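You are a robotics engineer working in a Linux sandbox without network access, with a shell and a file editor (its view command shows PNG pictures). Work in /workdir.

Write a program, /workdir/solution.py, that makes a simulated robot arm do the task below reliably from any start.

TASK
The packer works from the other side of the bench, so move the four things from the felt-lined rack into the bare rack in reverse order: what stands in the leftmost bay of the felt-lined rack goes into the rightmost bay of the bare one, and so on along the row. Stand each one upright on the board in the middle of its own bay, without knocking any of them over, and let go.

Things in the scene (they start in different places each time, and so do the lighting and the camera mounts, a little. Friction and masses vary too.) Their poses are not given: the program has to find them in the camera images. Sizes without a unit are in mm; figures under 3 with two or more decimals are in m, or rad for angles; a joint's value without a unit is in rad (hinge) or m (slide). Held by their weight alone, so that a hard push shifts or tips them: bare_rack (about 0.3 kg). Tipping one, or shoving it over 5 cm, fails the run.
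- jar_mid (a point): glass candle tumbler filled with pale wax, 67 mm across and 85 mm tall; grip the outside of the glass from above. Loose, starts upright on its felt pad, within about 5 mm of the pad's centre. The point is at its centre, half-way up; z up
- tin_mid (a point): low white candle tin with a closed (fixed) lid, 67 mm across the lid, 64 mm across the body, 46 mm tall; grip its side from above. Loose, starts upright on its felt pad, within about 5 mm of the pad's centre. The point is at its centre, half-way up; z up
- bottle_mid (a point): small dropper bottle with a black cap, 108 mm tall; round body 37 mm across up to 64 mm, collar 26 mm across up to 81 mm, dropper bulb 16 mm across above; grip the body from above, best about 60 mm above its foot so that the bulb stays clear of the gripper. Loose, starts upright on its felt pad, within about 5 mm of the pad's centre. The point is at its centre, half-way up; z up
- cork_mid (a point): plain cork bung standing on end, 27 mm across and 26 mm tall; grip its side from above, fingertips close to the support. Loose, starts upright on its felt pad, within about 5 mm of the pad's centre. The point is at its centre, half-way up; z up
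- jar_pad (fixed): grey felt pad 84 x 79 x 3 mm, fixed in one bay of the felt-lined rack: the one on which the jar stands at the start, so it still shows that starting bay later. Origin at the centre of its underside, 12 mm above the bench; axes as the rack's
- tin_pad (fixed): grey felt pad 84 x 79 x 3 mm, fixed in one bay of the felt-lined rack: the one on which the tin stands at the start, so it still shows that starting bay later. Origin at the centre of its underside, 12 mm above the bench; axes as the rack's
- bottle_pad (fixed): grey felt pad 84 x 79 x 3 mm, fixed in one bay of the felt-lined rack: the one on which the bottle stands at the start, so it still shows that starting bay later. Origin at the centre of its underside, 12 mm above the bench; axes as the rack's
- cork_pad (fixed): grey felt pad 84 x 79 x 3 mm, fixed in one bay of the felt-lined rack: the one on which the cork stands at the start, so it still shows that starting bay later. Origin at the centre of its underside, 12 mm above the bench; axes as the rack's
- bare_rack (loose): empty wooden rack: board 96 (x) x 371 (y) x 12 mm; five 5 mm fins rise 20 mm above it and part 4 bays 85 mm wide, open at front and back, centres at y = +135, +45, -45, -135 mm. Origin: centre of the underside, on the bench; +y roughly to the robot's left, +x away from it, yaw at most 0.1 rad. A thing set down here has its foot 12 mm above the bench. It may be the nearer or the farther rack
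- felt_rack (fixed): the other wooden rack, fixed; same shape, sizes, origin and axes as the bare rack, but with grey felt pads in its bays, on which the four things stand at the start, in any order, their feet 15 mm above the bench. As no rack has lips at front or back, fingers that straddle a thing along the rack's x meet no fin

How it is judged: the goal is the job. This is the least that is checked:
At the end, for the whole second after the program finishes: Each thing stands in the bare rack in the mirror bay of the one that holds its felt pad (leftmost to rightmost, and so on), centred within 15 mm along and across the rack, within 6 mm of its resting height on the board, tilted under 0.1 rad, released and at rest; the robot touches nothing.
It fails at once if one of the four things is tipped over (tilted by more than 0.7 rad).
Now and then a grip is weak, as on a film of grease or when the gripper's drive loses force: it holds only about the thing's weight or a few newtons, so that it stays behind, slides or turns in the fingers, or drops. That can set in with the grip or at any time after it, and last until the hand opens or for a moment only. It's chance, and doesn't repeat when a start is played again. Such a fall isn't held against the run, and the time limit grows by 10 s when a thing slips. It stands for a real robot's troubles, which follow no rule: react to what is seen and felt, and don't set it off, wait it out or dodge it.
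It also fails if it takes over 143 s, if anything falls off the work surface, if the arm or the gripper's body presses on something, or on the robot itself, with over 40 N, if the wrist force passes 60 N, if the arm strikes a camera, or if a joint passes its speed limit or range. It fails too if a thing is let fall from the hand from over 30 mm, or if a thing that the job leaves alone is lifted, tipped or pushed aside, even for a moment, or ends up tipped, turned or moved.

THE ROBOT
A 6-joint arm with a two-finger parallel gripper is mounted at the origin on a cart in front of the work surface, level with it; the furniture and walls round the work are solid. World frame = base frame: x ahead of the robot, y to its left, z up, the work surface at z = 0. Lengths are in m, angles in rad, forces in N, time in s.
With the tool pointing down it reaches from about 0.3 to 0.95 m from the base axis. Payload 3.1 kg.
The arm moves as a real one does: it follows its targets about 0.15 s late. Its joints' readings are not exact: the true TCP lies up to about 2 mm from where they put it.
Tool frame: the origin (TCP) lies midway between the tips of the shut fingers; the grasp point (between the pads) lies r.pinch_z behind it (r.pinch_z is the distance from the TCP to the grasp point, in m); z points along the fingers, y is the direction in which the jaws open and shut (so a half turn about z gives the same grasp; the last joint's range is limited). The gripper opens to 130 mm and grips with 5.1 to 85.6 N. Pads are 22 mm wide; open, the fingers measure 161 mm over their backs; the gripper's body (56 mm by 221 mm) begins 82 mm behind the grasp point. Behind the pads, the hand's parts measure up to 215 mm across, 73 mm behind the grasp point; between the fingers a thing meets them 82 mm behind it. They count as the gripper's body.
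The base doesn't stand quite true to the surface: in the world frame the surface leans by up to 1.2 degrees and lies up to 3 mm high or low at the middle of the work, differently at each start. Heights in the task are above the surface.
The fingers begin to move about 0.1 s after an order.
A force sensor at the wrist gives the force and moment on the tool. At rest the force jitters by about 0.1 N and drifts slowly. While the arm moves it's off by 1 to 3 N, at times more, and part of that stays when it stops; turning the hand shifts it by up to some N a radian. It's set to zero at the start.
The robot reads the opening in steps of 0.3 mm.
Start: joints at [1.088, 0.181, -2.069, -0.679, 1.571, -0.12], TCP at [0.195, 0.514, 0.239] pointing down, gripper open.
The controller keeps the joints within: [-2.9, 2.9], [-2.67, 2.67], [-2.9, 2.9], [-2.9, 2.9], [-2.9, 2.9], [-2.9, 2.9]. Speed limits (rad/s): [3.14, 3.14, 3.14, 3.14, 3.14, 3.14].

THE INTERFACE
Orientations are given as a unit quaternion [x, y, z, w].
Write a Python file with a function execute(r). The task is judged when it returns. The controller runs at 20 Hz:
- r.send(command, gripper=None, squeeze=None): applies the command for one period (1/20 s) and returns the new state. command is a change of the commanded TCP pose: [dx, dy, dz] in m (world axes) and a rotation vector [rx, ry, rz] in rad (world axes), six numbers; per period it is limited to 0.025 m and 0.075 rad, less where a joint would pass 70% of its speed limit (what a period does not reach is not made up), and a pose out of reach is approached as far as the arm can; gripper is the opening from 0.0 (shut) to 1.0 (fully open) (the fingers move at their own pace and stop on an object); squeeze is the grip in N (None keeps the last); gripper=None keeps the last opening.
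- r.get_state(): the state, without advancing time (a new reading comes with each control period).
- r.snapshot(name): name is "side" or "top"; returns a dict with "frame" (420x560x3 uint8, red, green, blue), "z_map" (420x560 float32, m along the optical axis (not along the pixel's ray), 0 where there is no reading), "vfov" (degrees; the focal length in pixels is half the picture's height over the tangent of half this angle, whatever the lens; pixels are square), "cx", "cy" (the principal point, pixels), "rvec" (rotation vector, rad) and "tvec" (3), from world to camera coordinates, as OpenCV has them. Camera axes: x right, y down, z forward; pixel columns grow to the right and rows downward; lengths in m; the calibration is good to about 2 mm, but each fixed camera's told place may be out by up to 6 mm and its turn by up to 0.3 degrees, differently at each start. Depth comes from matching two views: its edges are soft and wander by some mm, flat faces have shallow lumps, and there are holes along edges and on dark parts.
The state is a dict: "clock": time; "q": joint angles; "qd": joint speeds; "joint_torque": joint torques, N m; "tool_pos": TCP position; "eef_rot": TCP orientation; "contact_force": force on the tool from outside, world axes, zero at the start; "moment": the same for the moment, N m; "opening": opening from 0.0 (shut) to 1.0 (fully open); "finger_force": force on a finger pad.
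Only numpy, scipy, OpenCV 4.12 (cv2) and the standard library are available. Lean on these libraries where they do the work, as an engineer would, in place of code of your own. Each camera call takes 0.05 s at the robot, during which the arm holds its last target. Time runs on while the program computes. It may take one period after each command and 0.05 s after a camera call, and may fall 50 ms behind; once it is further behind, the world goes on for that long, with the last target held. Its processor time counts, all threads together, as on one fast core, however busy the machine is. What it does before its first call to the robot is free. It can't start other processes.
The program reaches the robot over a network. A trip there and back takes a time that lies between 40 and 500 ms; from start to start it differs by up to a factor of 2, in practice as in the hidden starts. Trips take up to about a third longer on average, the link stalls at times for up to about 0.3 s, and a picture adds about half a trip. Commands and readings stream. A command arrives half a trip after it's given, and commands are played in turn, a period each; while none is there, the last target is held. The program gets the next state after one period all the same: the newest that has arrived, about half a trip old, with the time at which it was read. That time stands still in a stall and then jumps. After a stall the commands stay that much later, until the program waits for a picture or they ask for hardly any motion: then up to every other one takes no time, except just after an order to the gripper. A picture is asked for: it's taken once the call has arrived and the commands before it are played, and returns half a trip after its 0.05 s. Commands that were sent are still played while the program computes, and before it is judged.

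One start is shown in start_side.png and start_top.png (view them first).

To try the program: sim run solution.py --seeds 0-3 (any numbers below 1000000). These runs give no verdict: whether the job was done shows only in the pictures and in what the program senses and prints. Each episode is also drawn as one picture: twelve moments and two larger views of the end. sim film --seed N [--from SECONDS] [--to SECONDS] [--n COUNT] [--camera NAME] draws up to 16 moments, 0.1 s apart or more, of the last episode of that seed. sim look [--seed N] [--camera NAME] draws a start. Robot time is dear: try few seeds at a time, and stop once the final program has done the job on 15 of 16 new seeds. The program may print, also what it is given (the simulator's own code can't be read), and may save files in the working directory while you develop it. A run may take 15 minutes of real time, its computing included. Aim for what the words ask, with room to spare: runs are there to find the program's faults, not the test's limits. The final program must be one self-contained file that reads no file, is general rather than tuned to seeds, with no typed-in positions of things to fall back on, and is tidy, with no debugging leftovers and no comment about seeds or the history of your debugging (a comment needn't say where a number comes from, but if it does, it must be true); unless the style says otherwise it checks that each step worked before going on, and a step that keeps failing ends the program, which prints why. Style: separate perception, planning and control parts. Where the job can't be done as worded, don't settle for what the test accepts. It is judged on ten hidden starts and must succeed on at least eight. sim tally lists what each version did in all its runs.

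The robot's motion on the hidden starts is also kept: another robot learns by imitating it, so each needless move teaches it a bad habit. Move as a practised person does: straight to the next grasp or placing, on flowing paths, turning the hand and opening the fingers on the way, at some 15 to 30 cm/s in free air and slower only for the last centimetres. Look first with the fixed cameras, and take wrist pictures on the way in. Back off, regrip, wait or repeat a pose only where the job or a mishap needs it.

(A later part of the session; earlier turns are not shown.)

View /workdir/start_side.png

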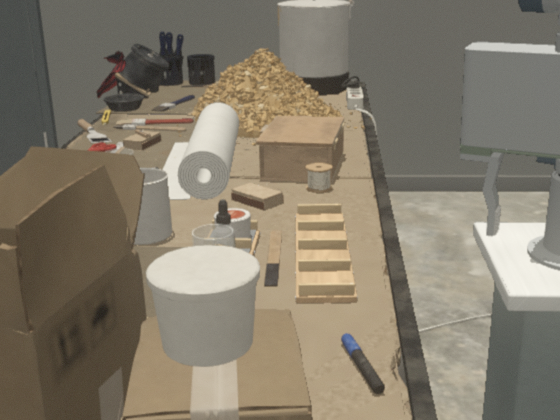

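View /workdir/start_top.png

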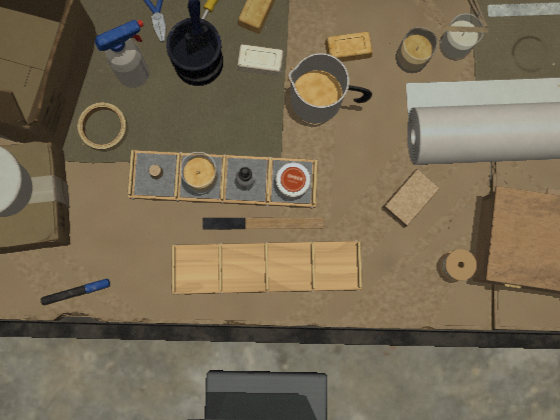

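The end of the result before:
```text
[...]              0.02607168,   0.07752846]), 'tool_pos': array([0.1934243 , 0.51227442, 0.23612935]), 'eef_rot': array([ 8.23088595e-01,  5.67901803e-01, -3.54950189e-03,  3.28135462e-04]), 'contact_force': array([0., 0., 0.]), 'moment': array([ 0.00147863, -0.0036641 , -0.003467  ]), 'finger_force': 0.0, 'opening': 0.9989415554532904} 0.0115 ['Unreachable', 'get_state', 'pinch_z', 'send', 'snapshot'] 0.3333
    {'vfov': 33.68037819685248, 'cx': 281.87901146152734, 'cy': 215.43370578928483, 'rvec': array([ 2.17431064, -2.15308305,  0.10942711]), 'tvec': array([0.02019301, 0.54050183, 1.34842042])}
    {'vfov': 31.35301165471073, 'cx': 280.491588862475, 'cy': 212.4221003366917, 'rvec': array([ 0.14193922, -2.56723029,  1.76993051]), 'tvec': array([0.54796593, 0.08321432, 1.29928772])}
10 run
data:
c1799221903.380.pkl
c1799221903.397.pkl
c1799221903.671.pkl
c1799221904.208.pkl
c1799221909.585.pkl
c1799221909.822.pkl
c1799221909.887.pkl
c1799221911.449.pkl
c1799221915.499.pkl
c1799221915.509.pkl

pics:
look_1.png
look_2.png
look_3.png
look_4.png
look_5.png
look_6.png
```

```bash
cd /workdir; cat > viz.py <<'E'
import pickle,glob,cv2,numpy as np
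def cloud(s):
    z=s['z_map'];h,w=z.shape;f=h/2/np.tan(np.radians(s['vfov'])/2)
    u,v=np.meshgrid(np.arange(w),np.arange(h))
    P=np.stack([(u-s['cx'])/f*z,(v-s['cy'])/f*z,z],-1)
    R=cv2.Rodrigues(np.array(s['rvec']))[0]
    return (P-s['tvec'])@R, -R.T@s['tvec']
if __name__=='__main__':
  rows=[]
  for fn in sorted(glob.glob('data/c*.pkl'))[:4]:
    d=pickle.load(open(fn,'rb'));s=d['top'];P,c=cloud(s);print(c,cloud(d['side'])[1], np.std((s['z_map']-d['top2']['z_map'])[220:300,170:330]))
    hm=cv2.applyColorMap(np.clip((P[...,2]+.015)/.08*255,0,255).astype('u1'),cv2.COLORMAP_TURBO);hm[s['z_map']==0]=0
    rows.append(np.hstack([cv2.resize(a[125:305,120:420],None,fx=3,fy=3,interpolation=0) for a in (s['frame'][...,::-1],hm)]))
  cv2.imwrite('m.png',np.vstack(rows[:3]))
E
python3 viz.py
```

View /workdir/m.png

```text
[ 0.38172656 -0.01379082  1.40102294] [0.457234   1.23667758 0.5582521 ] 0.118527845
[0.42314682 0.01468909 1.37528143] [0.46314785 1.24996113 0.54663408] 0.1338546
[ 0.37422087 -0.00279702  1.39191402] [0.42541027 1.23874631 0.54139281] 0.12409696
[0.40108903 0.00850506 1.38072822] [0.43668917 1.23843311 0.54015983] 0.11886627
```

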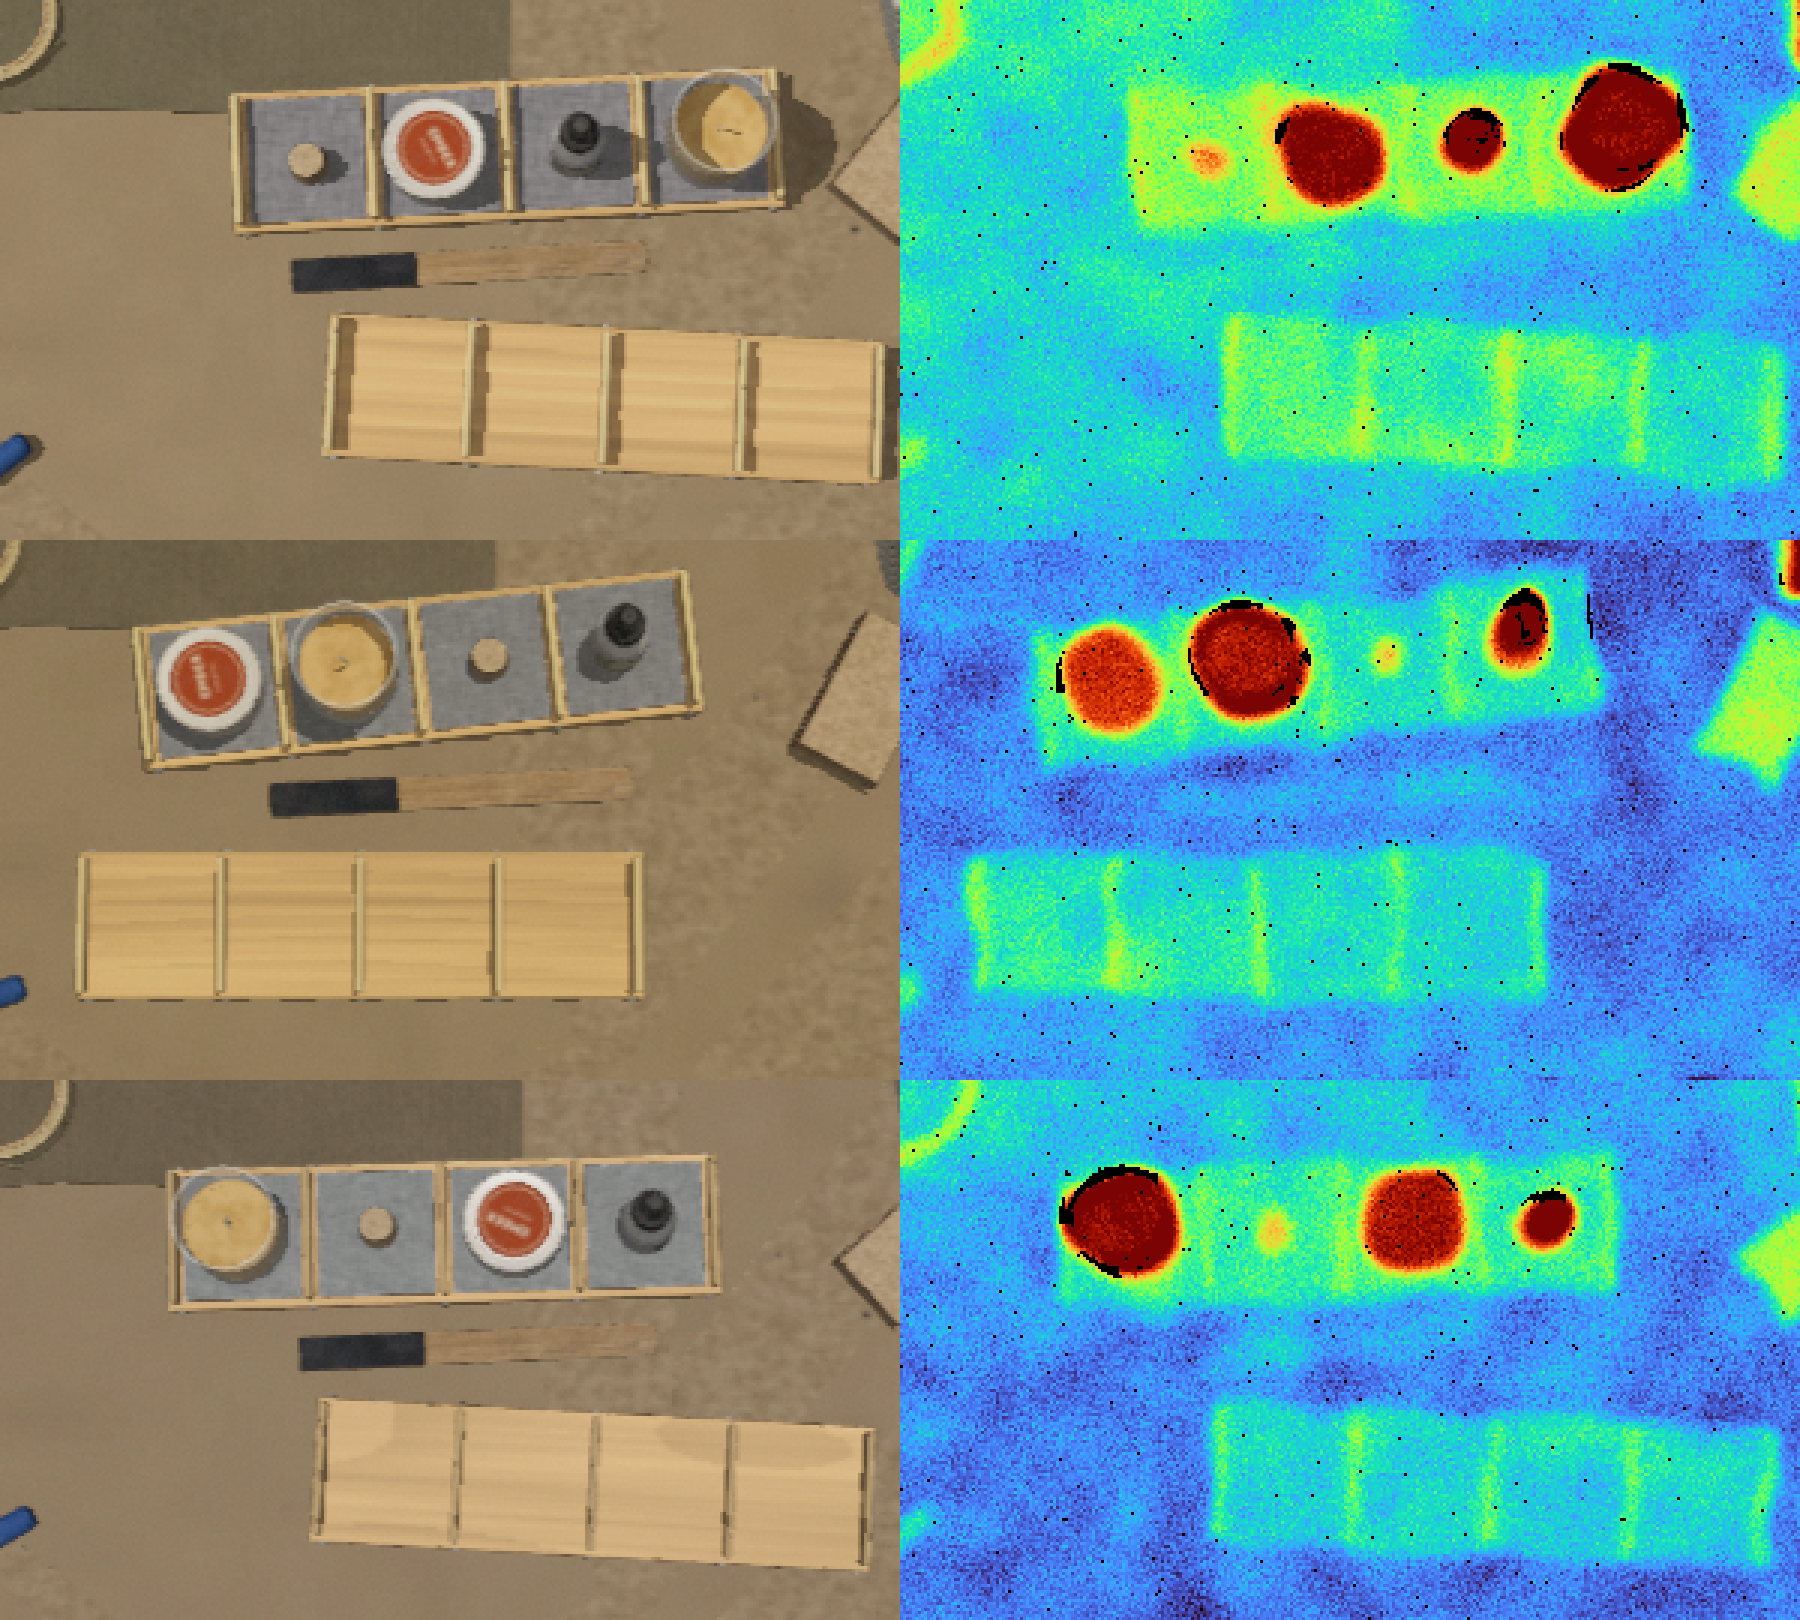

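```bash
cd /workdir; cat > cap2.py <<'E'
import pickle,time,numpy as np
from scipy.spatial.transform import Rotation as R
def execute(r):
    s=r.get_state(); log=[]; shots=[]
    p=s['tool_pos'].copy(); rot=R.from_quat(s['eef_rot'])
    shots.append((s,r.snapshot('top'),r.snapshot('side')))
    G=R.from_quat([.7071,.7071,0,0])
    for tgt,g in [((.42,.28,.22),.8),((.56,.14,.17),.8),((.58,-.13,.17),.45),((.42,-.04,.17),0.),((.42,.13,.08),.8)]:
        d=np.array(tgt)-p; w=(G*rot.inv()).as_rotvec(); n=int(np.linalg.norm(d)/.18*20)+6
        u=np.linspace(0,1,n+1); k=np.diff(u*u*(3-2*u))
        for a in list(k)+[0]*14:
            s=r.send(np.r_[d*a,w*a],gripper=g,squeeze=20); p=p+d*a; log.append((p.copy(),g,s))
        rot=G
        t,sd=r.snapshot('top'),r.snapshot('side')
        shots.append((r.get_state(),t,sd)); print(np.round(1000*(shots[-1][0]['tool_pos']-p),1), np.round((R.from_quat(s['eef_rot'])*G.inv()).as_rotvec(),4), s['q'].round(2))
    pickle.dump((log,shots),open(f'/workdir/data/h{time.time():.3f}.pkl','wb'))
E
sim run cap2.py --seeds 10-11; python3 -c "
import pickle,glob,cv2,numpy as np
log,shots=pickle.load(open(sorted(glob.glob('data/h*'))[0],'rb'))
cv2.imwrite('m.png',np.vstack([np.hstack([s[k]['frame'][...,::-1] for s in shots[j:j+3]]) for j in(0,3) for k in (1,2)]))
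for p,g,s in log[:125]: print(round(s['clock'],3),(p*1000).round(1),(s['tool_pos']*1000).round(1),g,round(s['opening'],3),s['contact_force'].round(2),round(s['finger_force'],1))
"
```

View /workdir/m.png

```text
seed 10: ran (14.45 s)
  peaks (forces smoothed over 0.04 s; joint_speed as a share of its limit): {'wrist_N': 3.23, 'joint_speed': 0.23}
  printed:
    [0.6 0.7 0.5] [ 0.0057 -0.001   0.0023] [ 0.46  0.13 -2.21 -0.77  1.58 -1.11]
    [0.9 0.4 0.5] [ 0.0043 -0.003   0.0014] [ 0.13  0.35 -2.1  -0.88  1.57 -1.44]
    [1.3 1.6 0.5] [ 0.0071 -0.0046  0.0027] [-0.33  0.37 -2.05 -0.86  1.58 -1.9 ]
    [0.9 0.3 0.5] [ 0.0025 -0.003   0.    ] [-0.25  0.08 -2.49 -1.    1.57 -1.82]
    [0.9 0.3 0.6] [ 0.0026 -0.0029 -0.0007] [ 0.15  0.42 -2.57 -1.42  1.57 -1.42]
seed 11: ran (14.44 s)
  peaks (forces smoothed over 0.04 s; joint_speed as a share of its limit): {'wrist_N': 3.18, 'joint_speed': 0.24}
  printed:
    [-1.   1.2  0.5] [0.0027 0.0022 0.0019] [ 0.46  0.12 -2.21 -0.76  1.57 -1.11]
    [-1.   1.2  0.5] [0.0028 0.002  0.0019] [ 0.13  0.34 -2.1  -0.87  1.57 -1.44]
    [-1.   1.2  0.5] [0.0028 0.0022 0.0018] [-0.33  0.37 -2.05 -0.85  1.57 -1.9 ]
    [-1.2  0.2  0.5] [-0.0003  0.003  -0.0007] [-0.25  0.08 -2.49 -0.99  1.57 -1.82]
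    [-0.8 -0.1  0.5] [-0.002   0.0014 -0.0006] [ 0.15  0.41 -2.57 -1.41  1.57 -1.42]
seed 10 drawn, picture: /workdir/pics/film_12_10.png
seed 11 drawn, picture: /workdir/pics/film_12_11.png
2 run
0.283 [196.6 512.6 238. ] [196.2 513.1 238. ] 0.8 0.999 [ 0.03  0.1  -0.11] 0.0
0.342 [197.7 511.4 237.9] [196.2 513.1 238. ] 0.8 0.999 [-0.01  0.12 -0.05] 0.0
0.35 [199.6 509.5 237.7] [196.2 513.1 238. ] 0.8 0.999 [-0.07  0.04 -0.09] 0.0
0.35 [202.1 506.8 237.5] [196.2 513.1 238. ] 0.8 0.999 [-0.07  0.04 -0.09] 0.0
0.492 [205.3 503.5 237.2] [196.5 513.  238.5] 0.8 0.877 [-0.2  -0.43  0.06] 0.0
0.542 [209.1 499.5 236.9] [196.9 512.9 238.7] 0.8 0.828 [-0.17 -0.29 -0.3 ] 0.0
0.592 [213.5 495.  236.6] [197.2 513.  239.1] 0.8 0.81 [-0.45  0.07 -0.16] 0.0
0.625 [218.4 489.9 236.2] [197.4 513.  239.5] 0.8 0.805 [0.16 0.5  0.19] 0.0
0.683 [223.8 484.3 235.8] [197.7 512.  239.5] 0.8 0.801 [-0.64  0.74 -0.12] 0.0
0.725 [229.6 478.2 235.3] [199.  510.  239.1] 0.8 0.801 [-1.47 -0.16 -0.22] 0.0
0.775 [235.9 471.7 234.8] [202.3 506.6 238.6] 0.8 0.801 [ 0.44  0.4  -0.22] 0.0
0.842 [242.5 464.9 234.3] [207.4 501.3 238. ] 0.8 0.801 [ 0.11 -0.47  0.11] 0.0
0.892 [249.4 457.6 233.7] [211.8 496.8 237.6] 0.8 0.801 [-0.02 -0.36  0.01] 0.0
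0.933 [256.6 450.1 233.1] [215.9 492.6 237.3] 0.8 0.801 [-0.15 -0.58 -0.21] 0.0
0.992 [264.1 442.3 232.5] [222.1 486.3 236.8] 0.8 0.801 [-0.37 -0.32  0.42] 0.0
1.042 [271.8 434.3 231.9] [228.  480.3 236.4] 0.8 0.801 [-0.53  0.91  0.01] 0.0
1.092 [279.7 426.1 231.3] [234.2 473.9 235.9] 0.8 0.801 [-1.55  0.4   0.12] 0.0
1.133 [287.7 417.7 230.6] [239.7 468.3 235.5] 0.8 0.801 [-0.66  0.86 -1.81] 0.0
1.192 [295.8 409.3 230. ] [247.8 460.  234.8] 0.8 0.801 [-0.17  0.11  0.35] 0.0
1.242 [304.  400.8 229.3] [255.  452.6 234.3] 0.8 0.801 [-0.7   1.16 -0.08] 0.0
1.292 [312.2 392.3 228.7] [262.5 444.9 233.7] 0.8 0.801 [-0.93  0.64  0.85] 0.0
1.342 [320.3 383.8 228. ] [270.2 437.  233.1] 0.8 0.801 [-0.46 -0.23 -0.66] 0.0
1.392 [328.5 375.3 227.4] [278.  428.8 232.5] 0.8 0.801 [ 0.41 -0.74 -0.74] 0.0
1.442 [336.5 367.  226.7] [286.  420.6 231.8] 0.8 0.801 [ 0.53 -1.51 -0.57] 0.0
1.483 [344.3 358.8 226.1] [292.8 413.6 231.3] 0.8 0.801 [ 0.35 -1.27 -0.28] 0.0
1.542 [352.  350.8 225.5] [302.4 403.7 230.5] 0.8 0.801 [ 0.54 -0.02 -0.12] 0.0
1.575 [359.5 343.  224.9] [308.  397.9 230.1] 0.8 0.801 [-0.65 -0.6   0.89] 0.0
1.642 [366.8 335.4 224.3] [319.2 386.3 229.2] 0.8 0.801 [-0.02  0.38  0.38] 0.0
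1.683 [373.7 328.2 223.7] [326.3 379.  228.7] 0.8 0.801 [-0.    0.02  0.02] 0.0
1.742 [380.3 321.3 223.2] [336.6 368.2 228. ] 0.8 0.801 [ 2.4  -2.36  0.81] 0.0
1.792 [386.5 314.8 222.7] [344.3 360.1 227.3] 0.8 0.801 [ 0.78 -0.21  0.98] 0.0
1.833 [392.4 308.8 222.2] [350.7 353.3 226.9] 0.8 0.801 [ 1.08 -0.51 -0.4 ] 0.0
1.892 [397.8 303.2 221.8] [359.3 344.2 226.6] 0.8 0.801 [ 0.43 -0.3   0.26] 0.0
1.942 [402.7 298.1 221.4] [366.5 336.7 226.6] 0.8 0.801 [-0.06 -0.51  0.25] 0.0
1.983 [407.  293.5 221. ] [372.3 330.7 226.4] 0.8 0.801 [ 0.51 -0.4  -0.33] 0.0
2.042 [410.8 289.6 220.7] [379.9 322.6 226. ] 0.8 0.801 [ 1.5  -0.22  0.58] 0.0
2.092 [414.  286.2 220.5] [385.9 315.9 225.3] 0.8 0.801 [ 0.83 -0.19  1.68] 0.0
2.133 [416.6 283.6 220.3] [390.5 310.6 224.6] 0.8 0.801 [ 1.23 -0.59  0.6 ] 0.0
2.183 [418.5 281.6 220.1] [395.4 304.7 223.7] 0.8 0.801 [ 1.05 -0.67 -0.41] 0.0
2.242 [419.6 280.4 220. ] [400.5 298.3 222.7] 0.8 0.801 [ 0.42 -0.35  0.09] 0.0
2.292 [420. 280. 220.] [404.4 293.5 221.9] 0.8 0.801 [ 0.87 -1.33 -0.15] 0.0
2.342 [420. 280. 220.] [408.1 289.5 221.5] 0.8 0.801 [ 1.12 -0.98 -0.24] 0.0
2.392 [420. 280. 220.] [411.3 286.2 221.3] 0.8 0.801 [ 1.75 -0.8   0.02] 0.0
2.433 [420. 280. 220.] [413.6 284.3 221.1] 0.8 0.801 [ 1.12 -0.82  0.64] 0.0
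2.492 [420. 280. 220.] [416.  282.3 221. ] 0.8 0.801 [ 0.98 -0.88  0.59] 0.0
2.533 [420. 280. 220.] [417.1 281.5 220.9] 0.8 0.801 [ 0.77 -0.43  0.71] 0.0
2.592 [420. 280. 220.] [418.  280.9 220.7] 0.8 0.801 [ 0.47 -0.17  0.22] 0.0
2.642 [420. 280. 220.] [418.4 280.8 220.7] 0.8 0.801 [ 0.49 -0.19  0.17] 0.0
2.675 [420. 280. 220.] [418.5 280.8 220.6] 0.8 0.801 [ 0.5  -0.3   0.09] 0.0
2.733 [420. 280. 220.] [418.7 280.9 220.6] 0.8 0.801 [ 0.63 -0.02 -0.1 ] 0.0
2.792 [420. 280. 220.] [418.8 281.  220.5] 0.8 0.801 [ 0.52 -0.32  0.24] 0.0
2.825 [420. 280. 220.] [418.8 281.  220.5] 0.8 0.801 [ 0.66 -0.03 -0.03] 0.0
2.892 [420. 280. 220.] [418.8 281.1 220.5] 0.8 0.801 [0.8  0.   0.08] 0.0
2.942 [420. 280. 220.] [418.9 281.1 220.5] 0.8 0.801 [0.4  0.08 0.25] 0.0
2.992 [420. 280. 220.] [418.9 281.1 220.5] 0.8 0.801 [ 0.35 -0.18  0.2 ] 0.0
3.325 [420.5 279.5 219.8] [419.  281.2 220.5] 0.8 0.801 [ 0.61 -0.15  0.1 ] 0.0
3.375 [422.  278.  219.3] [419.  281.2 220.5] 0.8 0.801 [ 0.45 -0.15  0.26] 0.0
3.425 [424.5 275.5 218.4] [419.  281.2 220.5] 0.8 0.801 [0.4  0.08 0.38] 0.0
3.475 [427.8 272.2 217.2] [419.4 280.9 220.4] 0.8 0.801 [0.42 0.29 0.73] 0.0
3.483 [431.8 268.2 215.8] [419.5 280.8 220.4] 0.8 0.801 [0.54 0.08 0.67] 0.0
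3.558 [436.5 263.5 214.1] [420.7 279.9 219.7] 0.8 0.801 [ 0.02 -0.02  0.55] 0.0
3.625 [441.9 258.1 212.2] [422.8 278.3 218.8] 0.8 0.801 [ 0.69 -0.12  0.34] 0.0
3.675 [447.8 252.2 210.1] [425.4 275.7 217.9] 0.8 0.801 [-0.47  1.02  0.56] 0.0
3.717 [454.1 245.9 207.8] [428.3 272.9 216.9] 0.8 0.801 [-0.49  1.02 -0.  ] 0.0
3.717 [460.8 239.2 205.4] [428.3 272.9 216.9] 0.8 0.801 [-0.49  1.02 -0.  ] 0.0
3.717 [467.8 232.2 202.9] [428.3 272.9 216.9] 0.8 0.801 [-0.49  1.02 -0.  ] 0.0
3.717 [475.1 224.9 200.3] [428.3 272.9 216.9] 0.8 0.801 [-0.49  1.02 -0.  ] 0.0
3.717 [482.5 217.5 197.7] [428.3 272.9 216.9] 0.8 0.801 [-0.49  1.02 -0.  ] 0.0
3.958 [490. 210. 195.] [450.9 248.  209.2] 0.8 0.801 [ 2.32 -1.55 -0.31] 0.0
4.017 [497.5 202.5 192.3] [452.6 246.5 208.6] 0.8 0.801 [ 0.96 -0.06  0.21] 0.0
4.067 [504.9 195.1 189.7] [454.1 245.6 208.2] 0.8 0.801 [-0.08 -0.62  0.5 ] 0.0
4.125 [512.2 187.8 187.1] [457.6 243.8 206.8] 0.8 0.801 [-1.14  0.14 -0.21] 0.0
4.175 [519.2 180.8 184.6] [463.2 238.2 204.8] 0.8 0.801 [-0.64  0.5  -0.29] 0.0
4.217 [525.9 174.1 182.2] [468.4 232.9 202.9] 0.8 0.801 [-0.4   0.44  0.06] 0.0
4.275 [532.2 167.8 179.9] [476.4 225.  200. ] 0.8 0.801 [-0.11  0.51 -1.39] 0.0
4.317 [538.1 161.9 177.8] [482.4 219.  197.9] 0.8 0.801 [ 0.88 -0.7  -1.41] 0.0
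4.375 [543.5 156.5 175.9] [491.  210.4 194.8] 0.8 0.801 [ 1.56 -0.41  0.17] 0.0
4.425 [548.2 151.8 174.2] [498.4 202.8 192.2] 0.8 0.801 [ 1.3   0.16 -0.45] 0.0
4.458 [552.2 147.8 172.8] [503.3 197.7 190.4] 0.8 0.801 [0.07 0.52 0.49] 0.0
4.525 [555.5 144.5 171.6] [513.1 187.2 187. ] 0.8 0.801 [0.33 0.49 0.03] 0.0
4.575 [558.  142.  170.7] [520.4 178.8 184.5] 0.8 0.801 [ 1.42 -3.96 -0.82] 0.0
4.625 [559.5 140.5 170.2] [526.8 172.5 182.2] 0.8 0.801 [-0.81  0.54  0.13] 0.0
4.675 [560. 140. 170.] [532.8 166.4 180. ] 0.8 0.801 [ 0.42 -0.81 -0.37] 0.0
4.708 [560. 140. 170.] [536.6 162.8 178.6] 0.8 0.801 [ 0.34 -0.61 -0.02] 0.0
4.767 [560. 140. 170.] [542.6 156.9 176.4] 0.8 0.801 [ 0.05  0.37 -0.34] 0.0
4.817 [560. 140. 170.] [547.  152.6 174.8] 0.8 0.801 [ 0.65 -0.51 -0.18] 0.0
4.867 [560. 140. 170.] [550.8 148.9 173.4] 0.8 0.801 [ 1.12 -0.7   0.24] 0.0
4.925 [560. 140. 170.] [554.2 145.5 172.2] 0.8 0.801 [ 1.04 -0.57 -0.28] 0.0
4.967 [560. 140. 170.] [556.  143.8 171.5] 0.8 0.801 [ 1.35 -1.11 -0.06] 0.0
5.008 [560. 140. 170.] [557.2 142.7 171.1] 0.8 0.801 [ 0.64 -0.95  0.05] 0.0
5.075 [560. 140. 170.] [558.2 141.8 170.8] 0.8 0.801 [ 0.46 -0.61  0.01] 0.0
5.125 [560. 140. 170.] [558.6 141.5 170.7] 0.8 0.801 [0.4  0.23 0.56] 0.0
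5.167 [560. 140. 170.] [558.7 141.4 170.7] 0.8 0.801 [ 0.76 -0.38  0.38] 0.0
5.225 [560. 140. 170.] [558.8 141.4 170.7] 0.8 0.801 [ 0.53 -0.12  0.14] 0.0
5.267 [560. 140. 170.] [558.9 141.4 170.7] 0.8 0.801 [ 0.66 -0.23  0.19] 0.0
5.317 [560. 140. 170.] [558.9 141.4 170.6] 0.8 0.801 [ 0.22 -0.22  0.15] 0.0
5.375 [560. 140. 170.] [558.9 141.4 170.6] 0.8 0.801 [0.42 0.16 0.33] 0.0
5.733 [560.  139.4 170. ] [559.  141.2 170.5] 0.45 0.801 [ 0.23 -0.13 -0.08] 0.0
5.792 [560.2 137.6 170. ] [559.  141.2 170.5] 0.45 0.801 [ 0.46 -0.36 -0.05] 0.0
5.833 [560.4 134.7 170. ] [559.  141.1 170.5] 0.45 0.801 [ 0.44 -0.03  0.21] 0.0
5.892 [560.7 130.7 170. ] [559.1 140.7 170.5] 0.45 0.751 [ 0.6  -0.24  0.37] 0.0
5.933 [561.1 125.8 170. ] [559.3 140.1 170.6] 0.45 0.674 [ 0.67 -0.02  0.27] 0.0
5.992 [561.5 120.  170. ] [559.7 138.9 170.7] 0.45 0.55 [0.65 0.02 0.  ] 0.0
6.042 [562.  113.3 170. ] [560.2 137.7 170.7] 0.45 0.485 [-0.36  0.24 -0.24] 0.0
6.092 [562.5 105.9 170. ] [560.8 134.6 170.7] 0.45 0.462 [0.37 0.52 0.8 ] 0.0
6.142 [563.1  97.8 170. ] [561.1 129.4 170.4] 0.45 0.453 [0.93 0.26 0.04] 0.0
6.192 [563.8  89.1 170. ] [561.3 123.3 170.2] 0.45 0.451 [0.46 0.64 0.52] 0.0
6.242 [564.5  79.8 170. ] [561.7 116.7 170.2] 0.45 0.451 [ 0.94 -0.25 -0.13] 0.0
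6.292 [565.2  70.  170. ] [562.1 109.6 170.2] 0.45 0.451 [ 0.3   0.23 -0.26] 0.0
6.342 [565.9  59.8 170. ] [562.6 101.8 170.3] 0.45 0.451 [ 0.92 -0.8  -0.75] 0.0
6.383 [566.7  49.3 170. ] [563.   94.7 170.4] 0.45 0.451 [ 0.12 -0.11 -0.48] 0.0
6.442 [567.5  38.4 170. ] [563.8  84.2 170.4] 0.45 0.451 [ 0.01 -0.16 -0.26] 0.0
6.492 [568.3  27.4 170. ] [564.5  74.6 170.5] 0.45 0.451 [-0.96  0.49 -0.87] 0.0
6.525 [569.2  16.2 170. ] [565.   68.  170.5] 0.45 0.451 [-0.48  0.65 -0.54] 0.0
6.583 [570.   5. 170.] [565.9  56.1 170.5] 0.45 0.451 [0.27 0.68 0.26] 0.0
6.633 [570.8  -6.2 170. ] [566.7  45.5 170.5] 0.45 0.451 [ 0.32  0.94 -0.09] 0.0
6.683 [571.7 -17.4 170. ] [567.5  34.6 170.5] 0.45 0.451 [ 0.8   0.39 -0.13] 0.0
6.742 [572.5 -28.4 170. ] [568.1  21.8 170.5] 0.45 0.451 [1.42 0.92 0.8 ] 0.0
6.792 [573.3 -39.3 170. ] [568.5  10.5 170.5] 0.45 0.451 [ 1.25 -0.41 -0.89] 0.0
6.842 [574.1 -49.8 170. ] [568.8  -0.8 170.6] 0.45 0.451 [-0.12  0.28 -0.49] 0.0
6.892 [574.8 -60.  170. ] [569.7 -12.4 171.1] 0.45 0.451 [ 1.44 -0.02  0.94] 0.0
6.925 [575.5 -69.8 170. ] [570.4 -20.1 171.3] 0.45 0.451 [ 1.8  -1.37  1.31] 0.0
6.983 [576.2 -79.1 170. ] [571.2 -33.9 171.5] 0.45 0.451 [ 2.14 -0.7   0.27] 0.0
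7.042 [576.9 -87.8 170. ] [571.9 -46.8 171.5] 0.45 0.451 [ 0.93  0.23 -0.07] 0.0
7.075 [577.5 -95.9 170. ] [572.4 -53.7 171.5] 0.45 0.451 [0.45 0.26 0.2 ] 0.0
```

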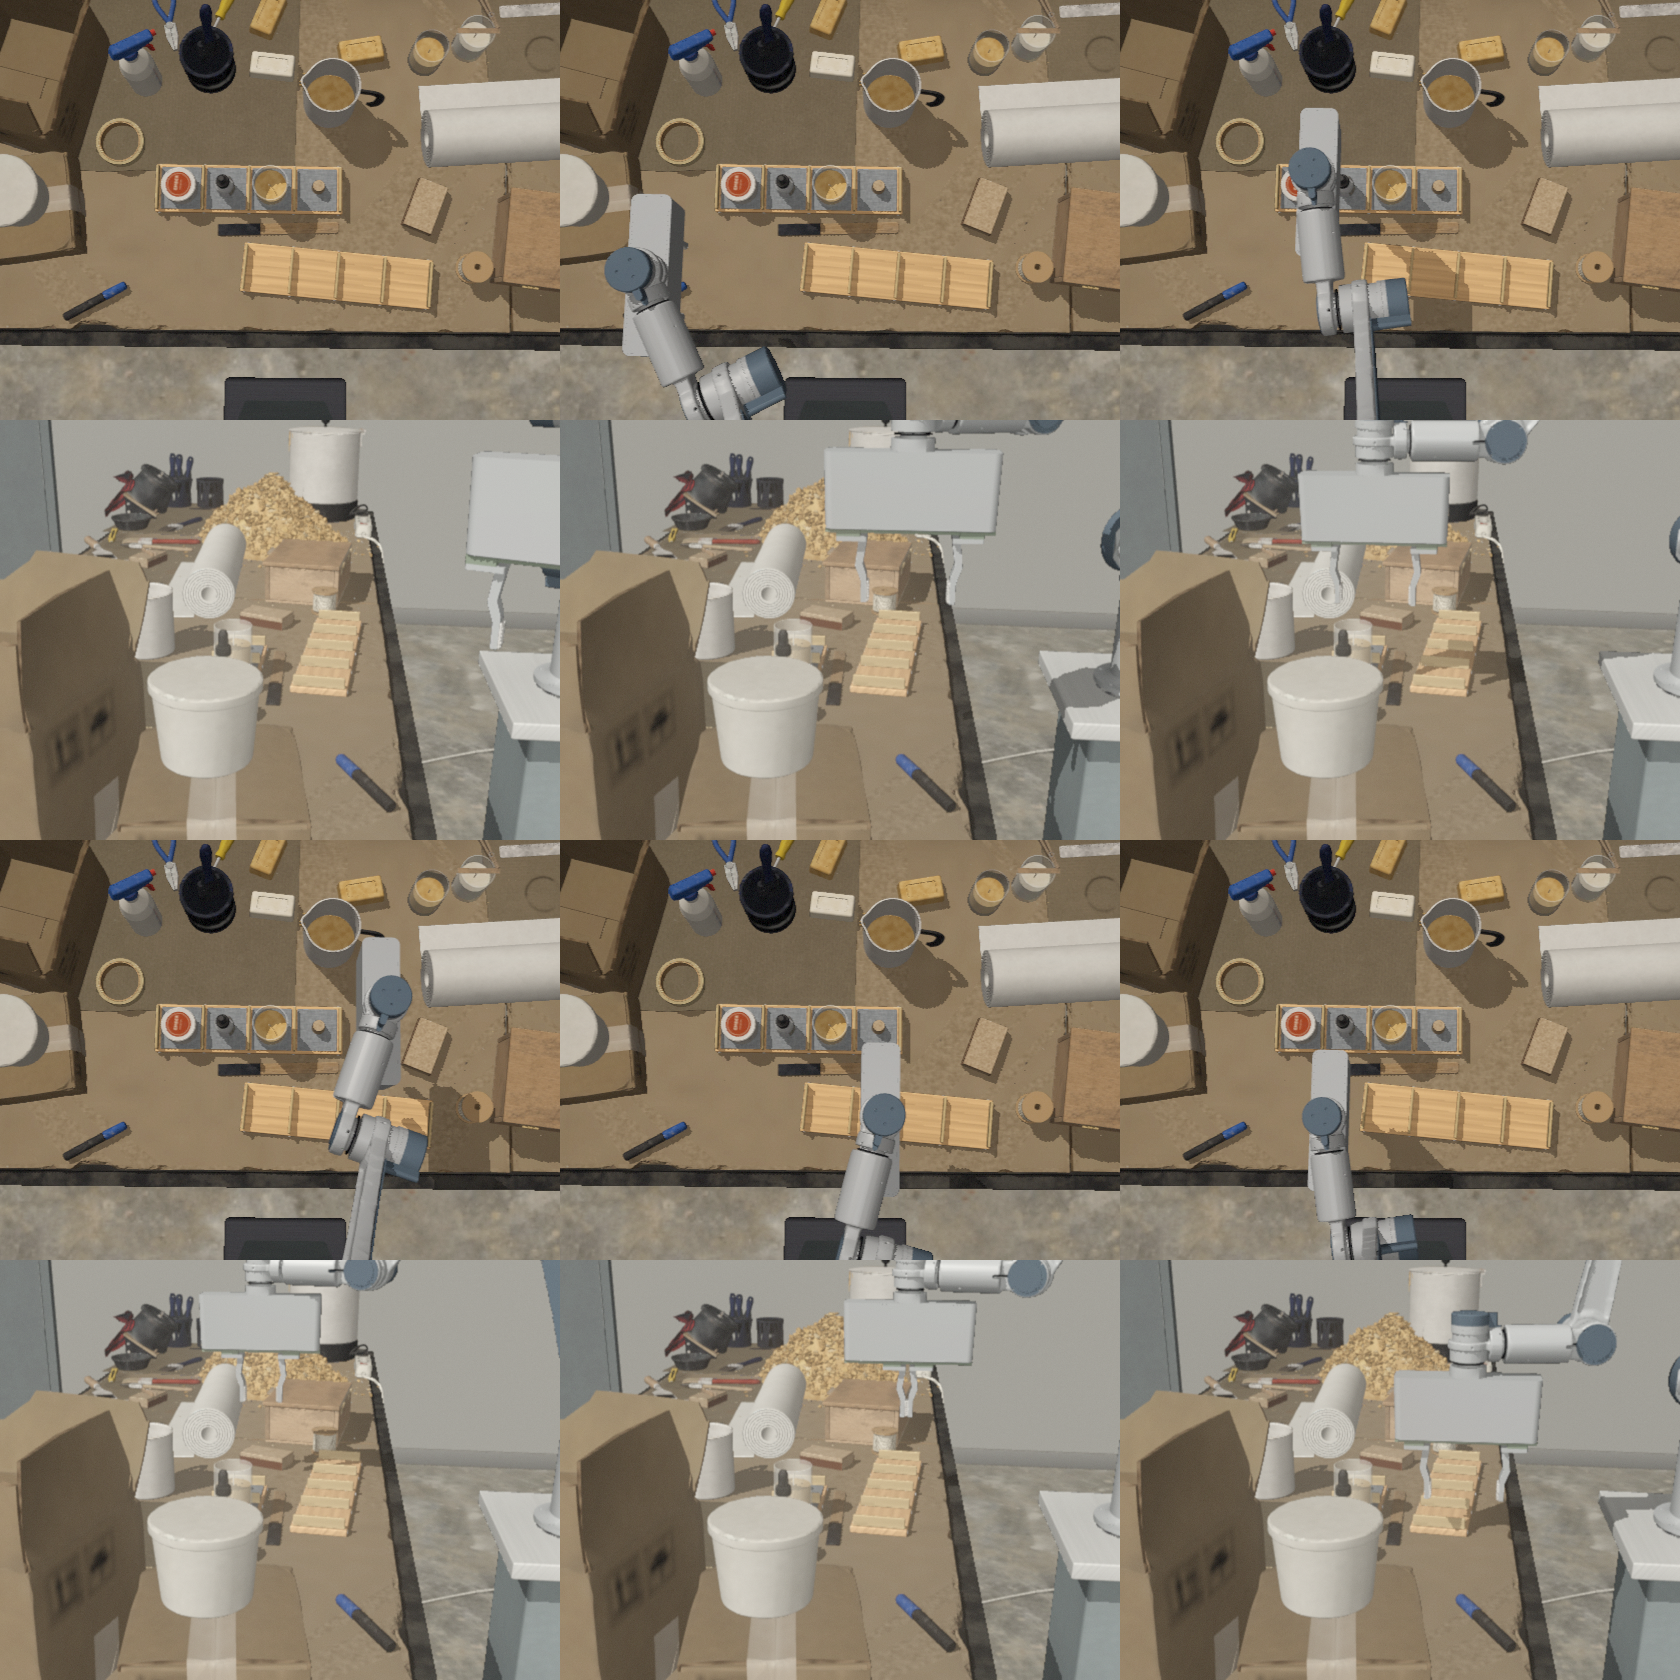

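```bash
cd /workdir; cat > v2.py <<'E'
from viz import *
from scipy.spatial.transform import Rotation as R
rows=[]
for fn in sorted(glob.glob('data/h*')):
  log,shots=pickle.load(open(fn,'rb'));row=[]
  for s,t,sd in shots[1:]:
    P,c=cloud(t);Rt=R.from_quat(s['eef_rot']).as_matrix();L=(P-s['tool_pos'])@Rt
    m=(abs(L[...,0])<.018)&(L[...,1]>.06)&(L[...,1]<.095)&(L[...,2]<-.1)&(t['z_map']>0)
    m2=(np.hypot(L[...,0],L[...,1])<.018)&(L[...,2]<-.1)&(t['z_map']>0)
    print(np.median(L[m][:,2]),np.median(L[m2][:,2]),t['frame'][m].mean(0),t['frame'][m2].mean(0))
    a,b=np.meshgrid(np.arange(-.07,.07,.0005),np.arange(.14,-.14,-.0005))
    W=np.stack([-a,b,a*0+np.median(L[m][:,2])],-1)@Rt.T+s['tool_pos']
    f=210/np.tan(np.radians(t['vfov'])/2);C=W@cv2.Rodrigues(t['rvec'])[0].T+t['tvec']
    im=cv2.remap(t['frame'],(C[...,0]/C[...,2]*f+t['cx']).astype('f4'),(C[...,1]/C[...,2]*f+t['cy']).astype('f4'),1)[...,::-1].copy()
    cv2.rectangle(im,(140-56,280-221),(140+56,280+221),(0,0,255));row.append(im)
  rows.append(np.hstack(row))
cv2.imwrite('m.png',np.vstack(rows))
s,t,sd=shots[5];cv2.imwrite('m2.png',cv2.resize(sd['frame'][80:280,240:460,::-1],None,fx=4,fy=4,interpolation=2))
# scene height map
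d=pickle.load(open(sorted(glob.glob('data/c*'))[0],'rb'));P,_=cloud(d['top']);P=P[d['top']['z_map']>0]
for x in np.arange(.9,.2,-.05): print('%.2f'%x,' '.join('%4d'%(1000*np.max(np.r_[-.099,P[(abs(P[:,0]-x)<.025)&(abs(P[:,1]-y)<.025),2]])) for y in np.arange(.55,-.56,-.05)))
E
python3 v2.py
```

View /workdir/m.png

View /workdir/m2.png

```text
-0.20087977413237124 -0.29436660872134074 [179.72670807 178.4363354  175.43322981] [ 90.8608 103.24   112.8976]
-0.20053331084597978 -0.2933978652994237 [179.91836735 178.46938776 175.50278293] [ 93.2537037  105.93703704 115.51666667]
-0.2003529479225551 -0.29434589556374446 [174.76234004 173.63071298 170.67641682] [ 90.32386364 102.92613636 112.9375    ]
-0.19985642969652503 -0.29327297710071154 [178.57612457 177.4982699  174.816609  ] [ 92.09899329 104.69295302 114.68959732]
-0.20159585324423895 -0.2938119298639464 [180.54065041 179.3800813  176.56300813] [ 93.04242424 105.74545455 115.50505051]
-0.19941817534361195 -0.2909939366798786 [184.47840532 181.0730897  175.6627907 ] [ 98.59516129 108.46451613 115.56129032]
-0.19899502490666932 -0.29304892847842834 [186.02651515 182.58522727 177.11742424] [103.52671756 112.25       118.48091603]
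-0.19795390402933846 -0.29068992354943746 [200.37732342 196.74349442 190.96096654] [109.57587549 119.84046693 126.77821012]
-0.19806557706124067 -0.29119124986840544 [210.95652174 206.90398551 201.0634058 ] [121.3134058  128.14855072 132.77173913]
-0.19814328821320587 -0.2921128797748114 [197.55769231 193.74145299 188.1025641 ] [110.61437908 118.         123.54466231]
0.90   39   37   75  207  249  169  177  108  230   98   38   40   45   48   40   37   77   75   87   84   13   12   13
0.85   36   36  114  225  259  224  222  104  124  108   44   77  106  109   83   14   78   72   15   14   15   15   17
0.80   73   55   82  259  256  222  154  109  111   21   22   96  107  102  100   83   29   55   59   60   68   76   35
0.75  -99   75  168  274   40   35   24   25   23   21   23   23  108  105   51   14  121  121  119  123  122  120  107
0.70  141  261  302  301   45   40   25   26   23   20   22   22   16   11   16   12  121  127  125  123  121  120   96
0.65  -99  218  219  184   41   23   21   28   33   43   71   64   78   77   82   76  103  110  108  107   94   90   75
0.60  -99  222  222  119   21   19   17   30   49   52   75   71  128   86   84   73   38   33   18   99  100  103   75
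0.55  -99  219  219  119   22   19   17   20   28   35   40   28   23   27   23   15   41   28   10  100  103  103  -99
0.50  132  214  118  116   25   21   17   19   19   33   25   29   31   26   26   15   13    9   59  102  102  103  -99
0.45  118  118   76   18   27   22   15   18   17   29   34   28   33   28   30   19   29   10   59  103  100  100  -99
0.40   23   24   25   32   32   24   19   19   18   28   33   25   31   25   27   19   26    9    7    7   79   93   32
0.35   21   22   20   27   17   16   20   13   16   16   15   13   10   14    8    9   11    5    5    6    4    4    1
0.30    3    7    2    1    1   -4    1    0   -1   -1   -2   -3   -8  -10   -7   -7   -9   -9   -8   -8  -11   -8  -12
0.25  -99  -99  -99  -99  -99  -99  -99  -99  -99  -99  -99  -99  -99  -99  -99  -99  -99  -99  -99  -99  -99  -99  -99
```

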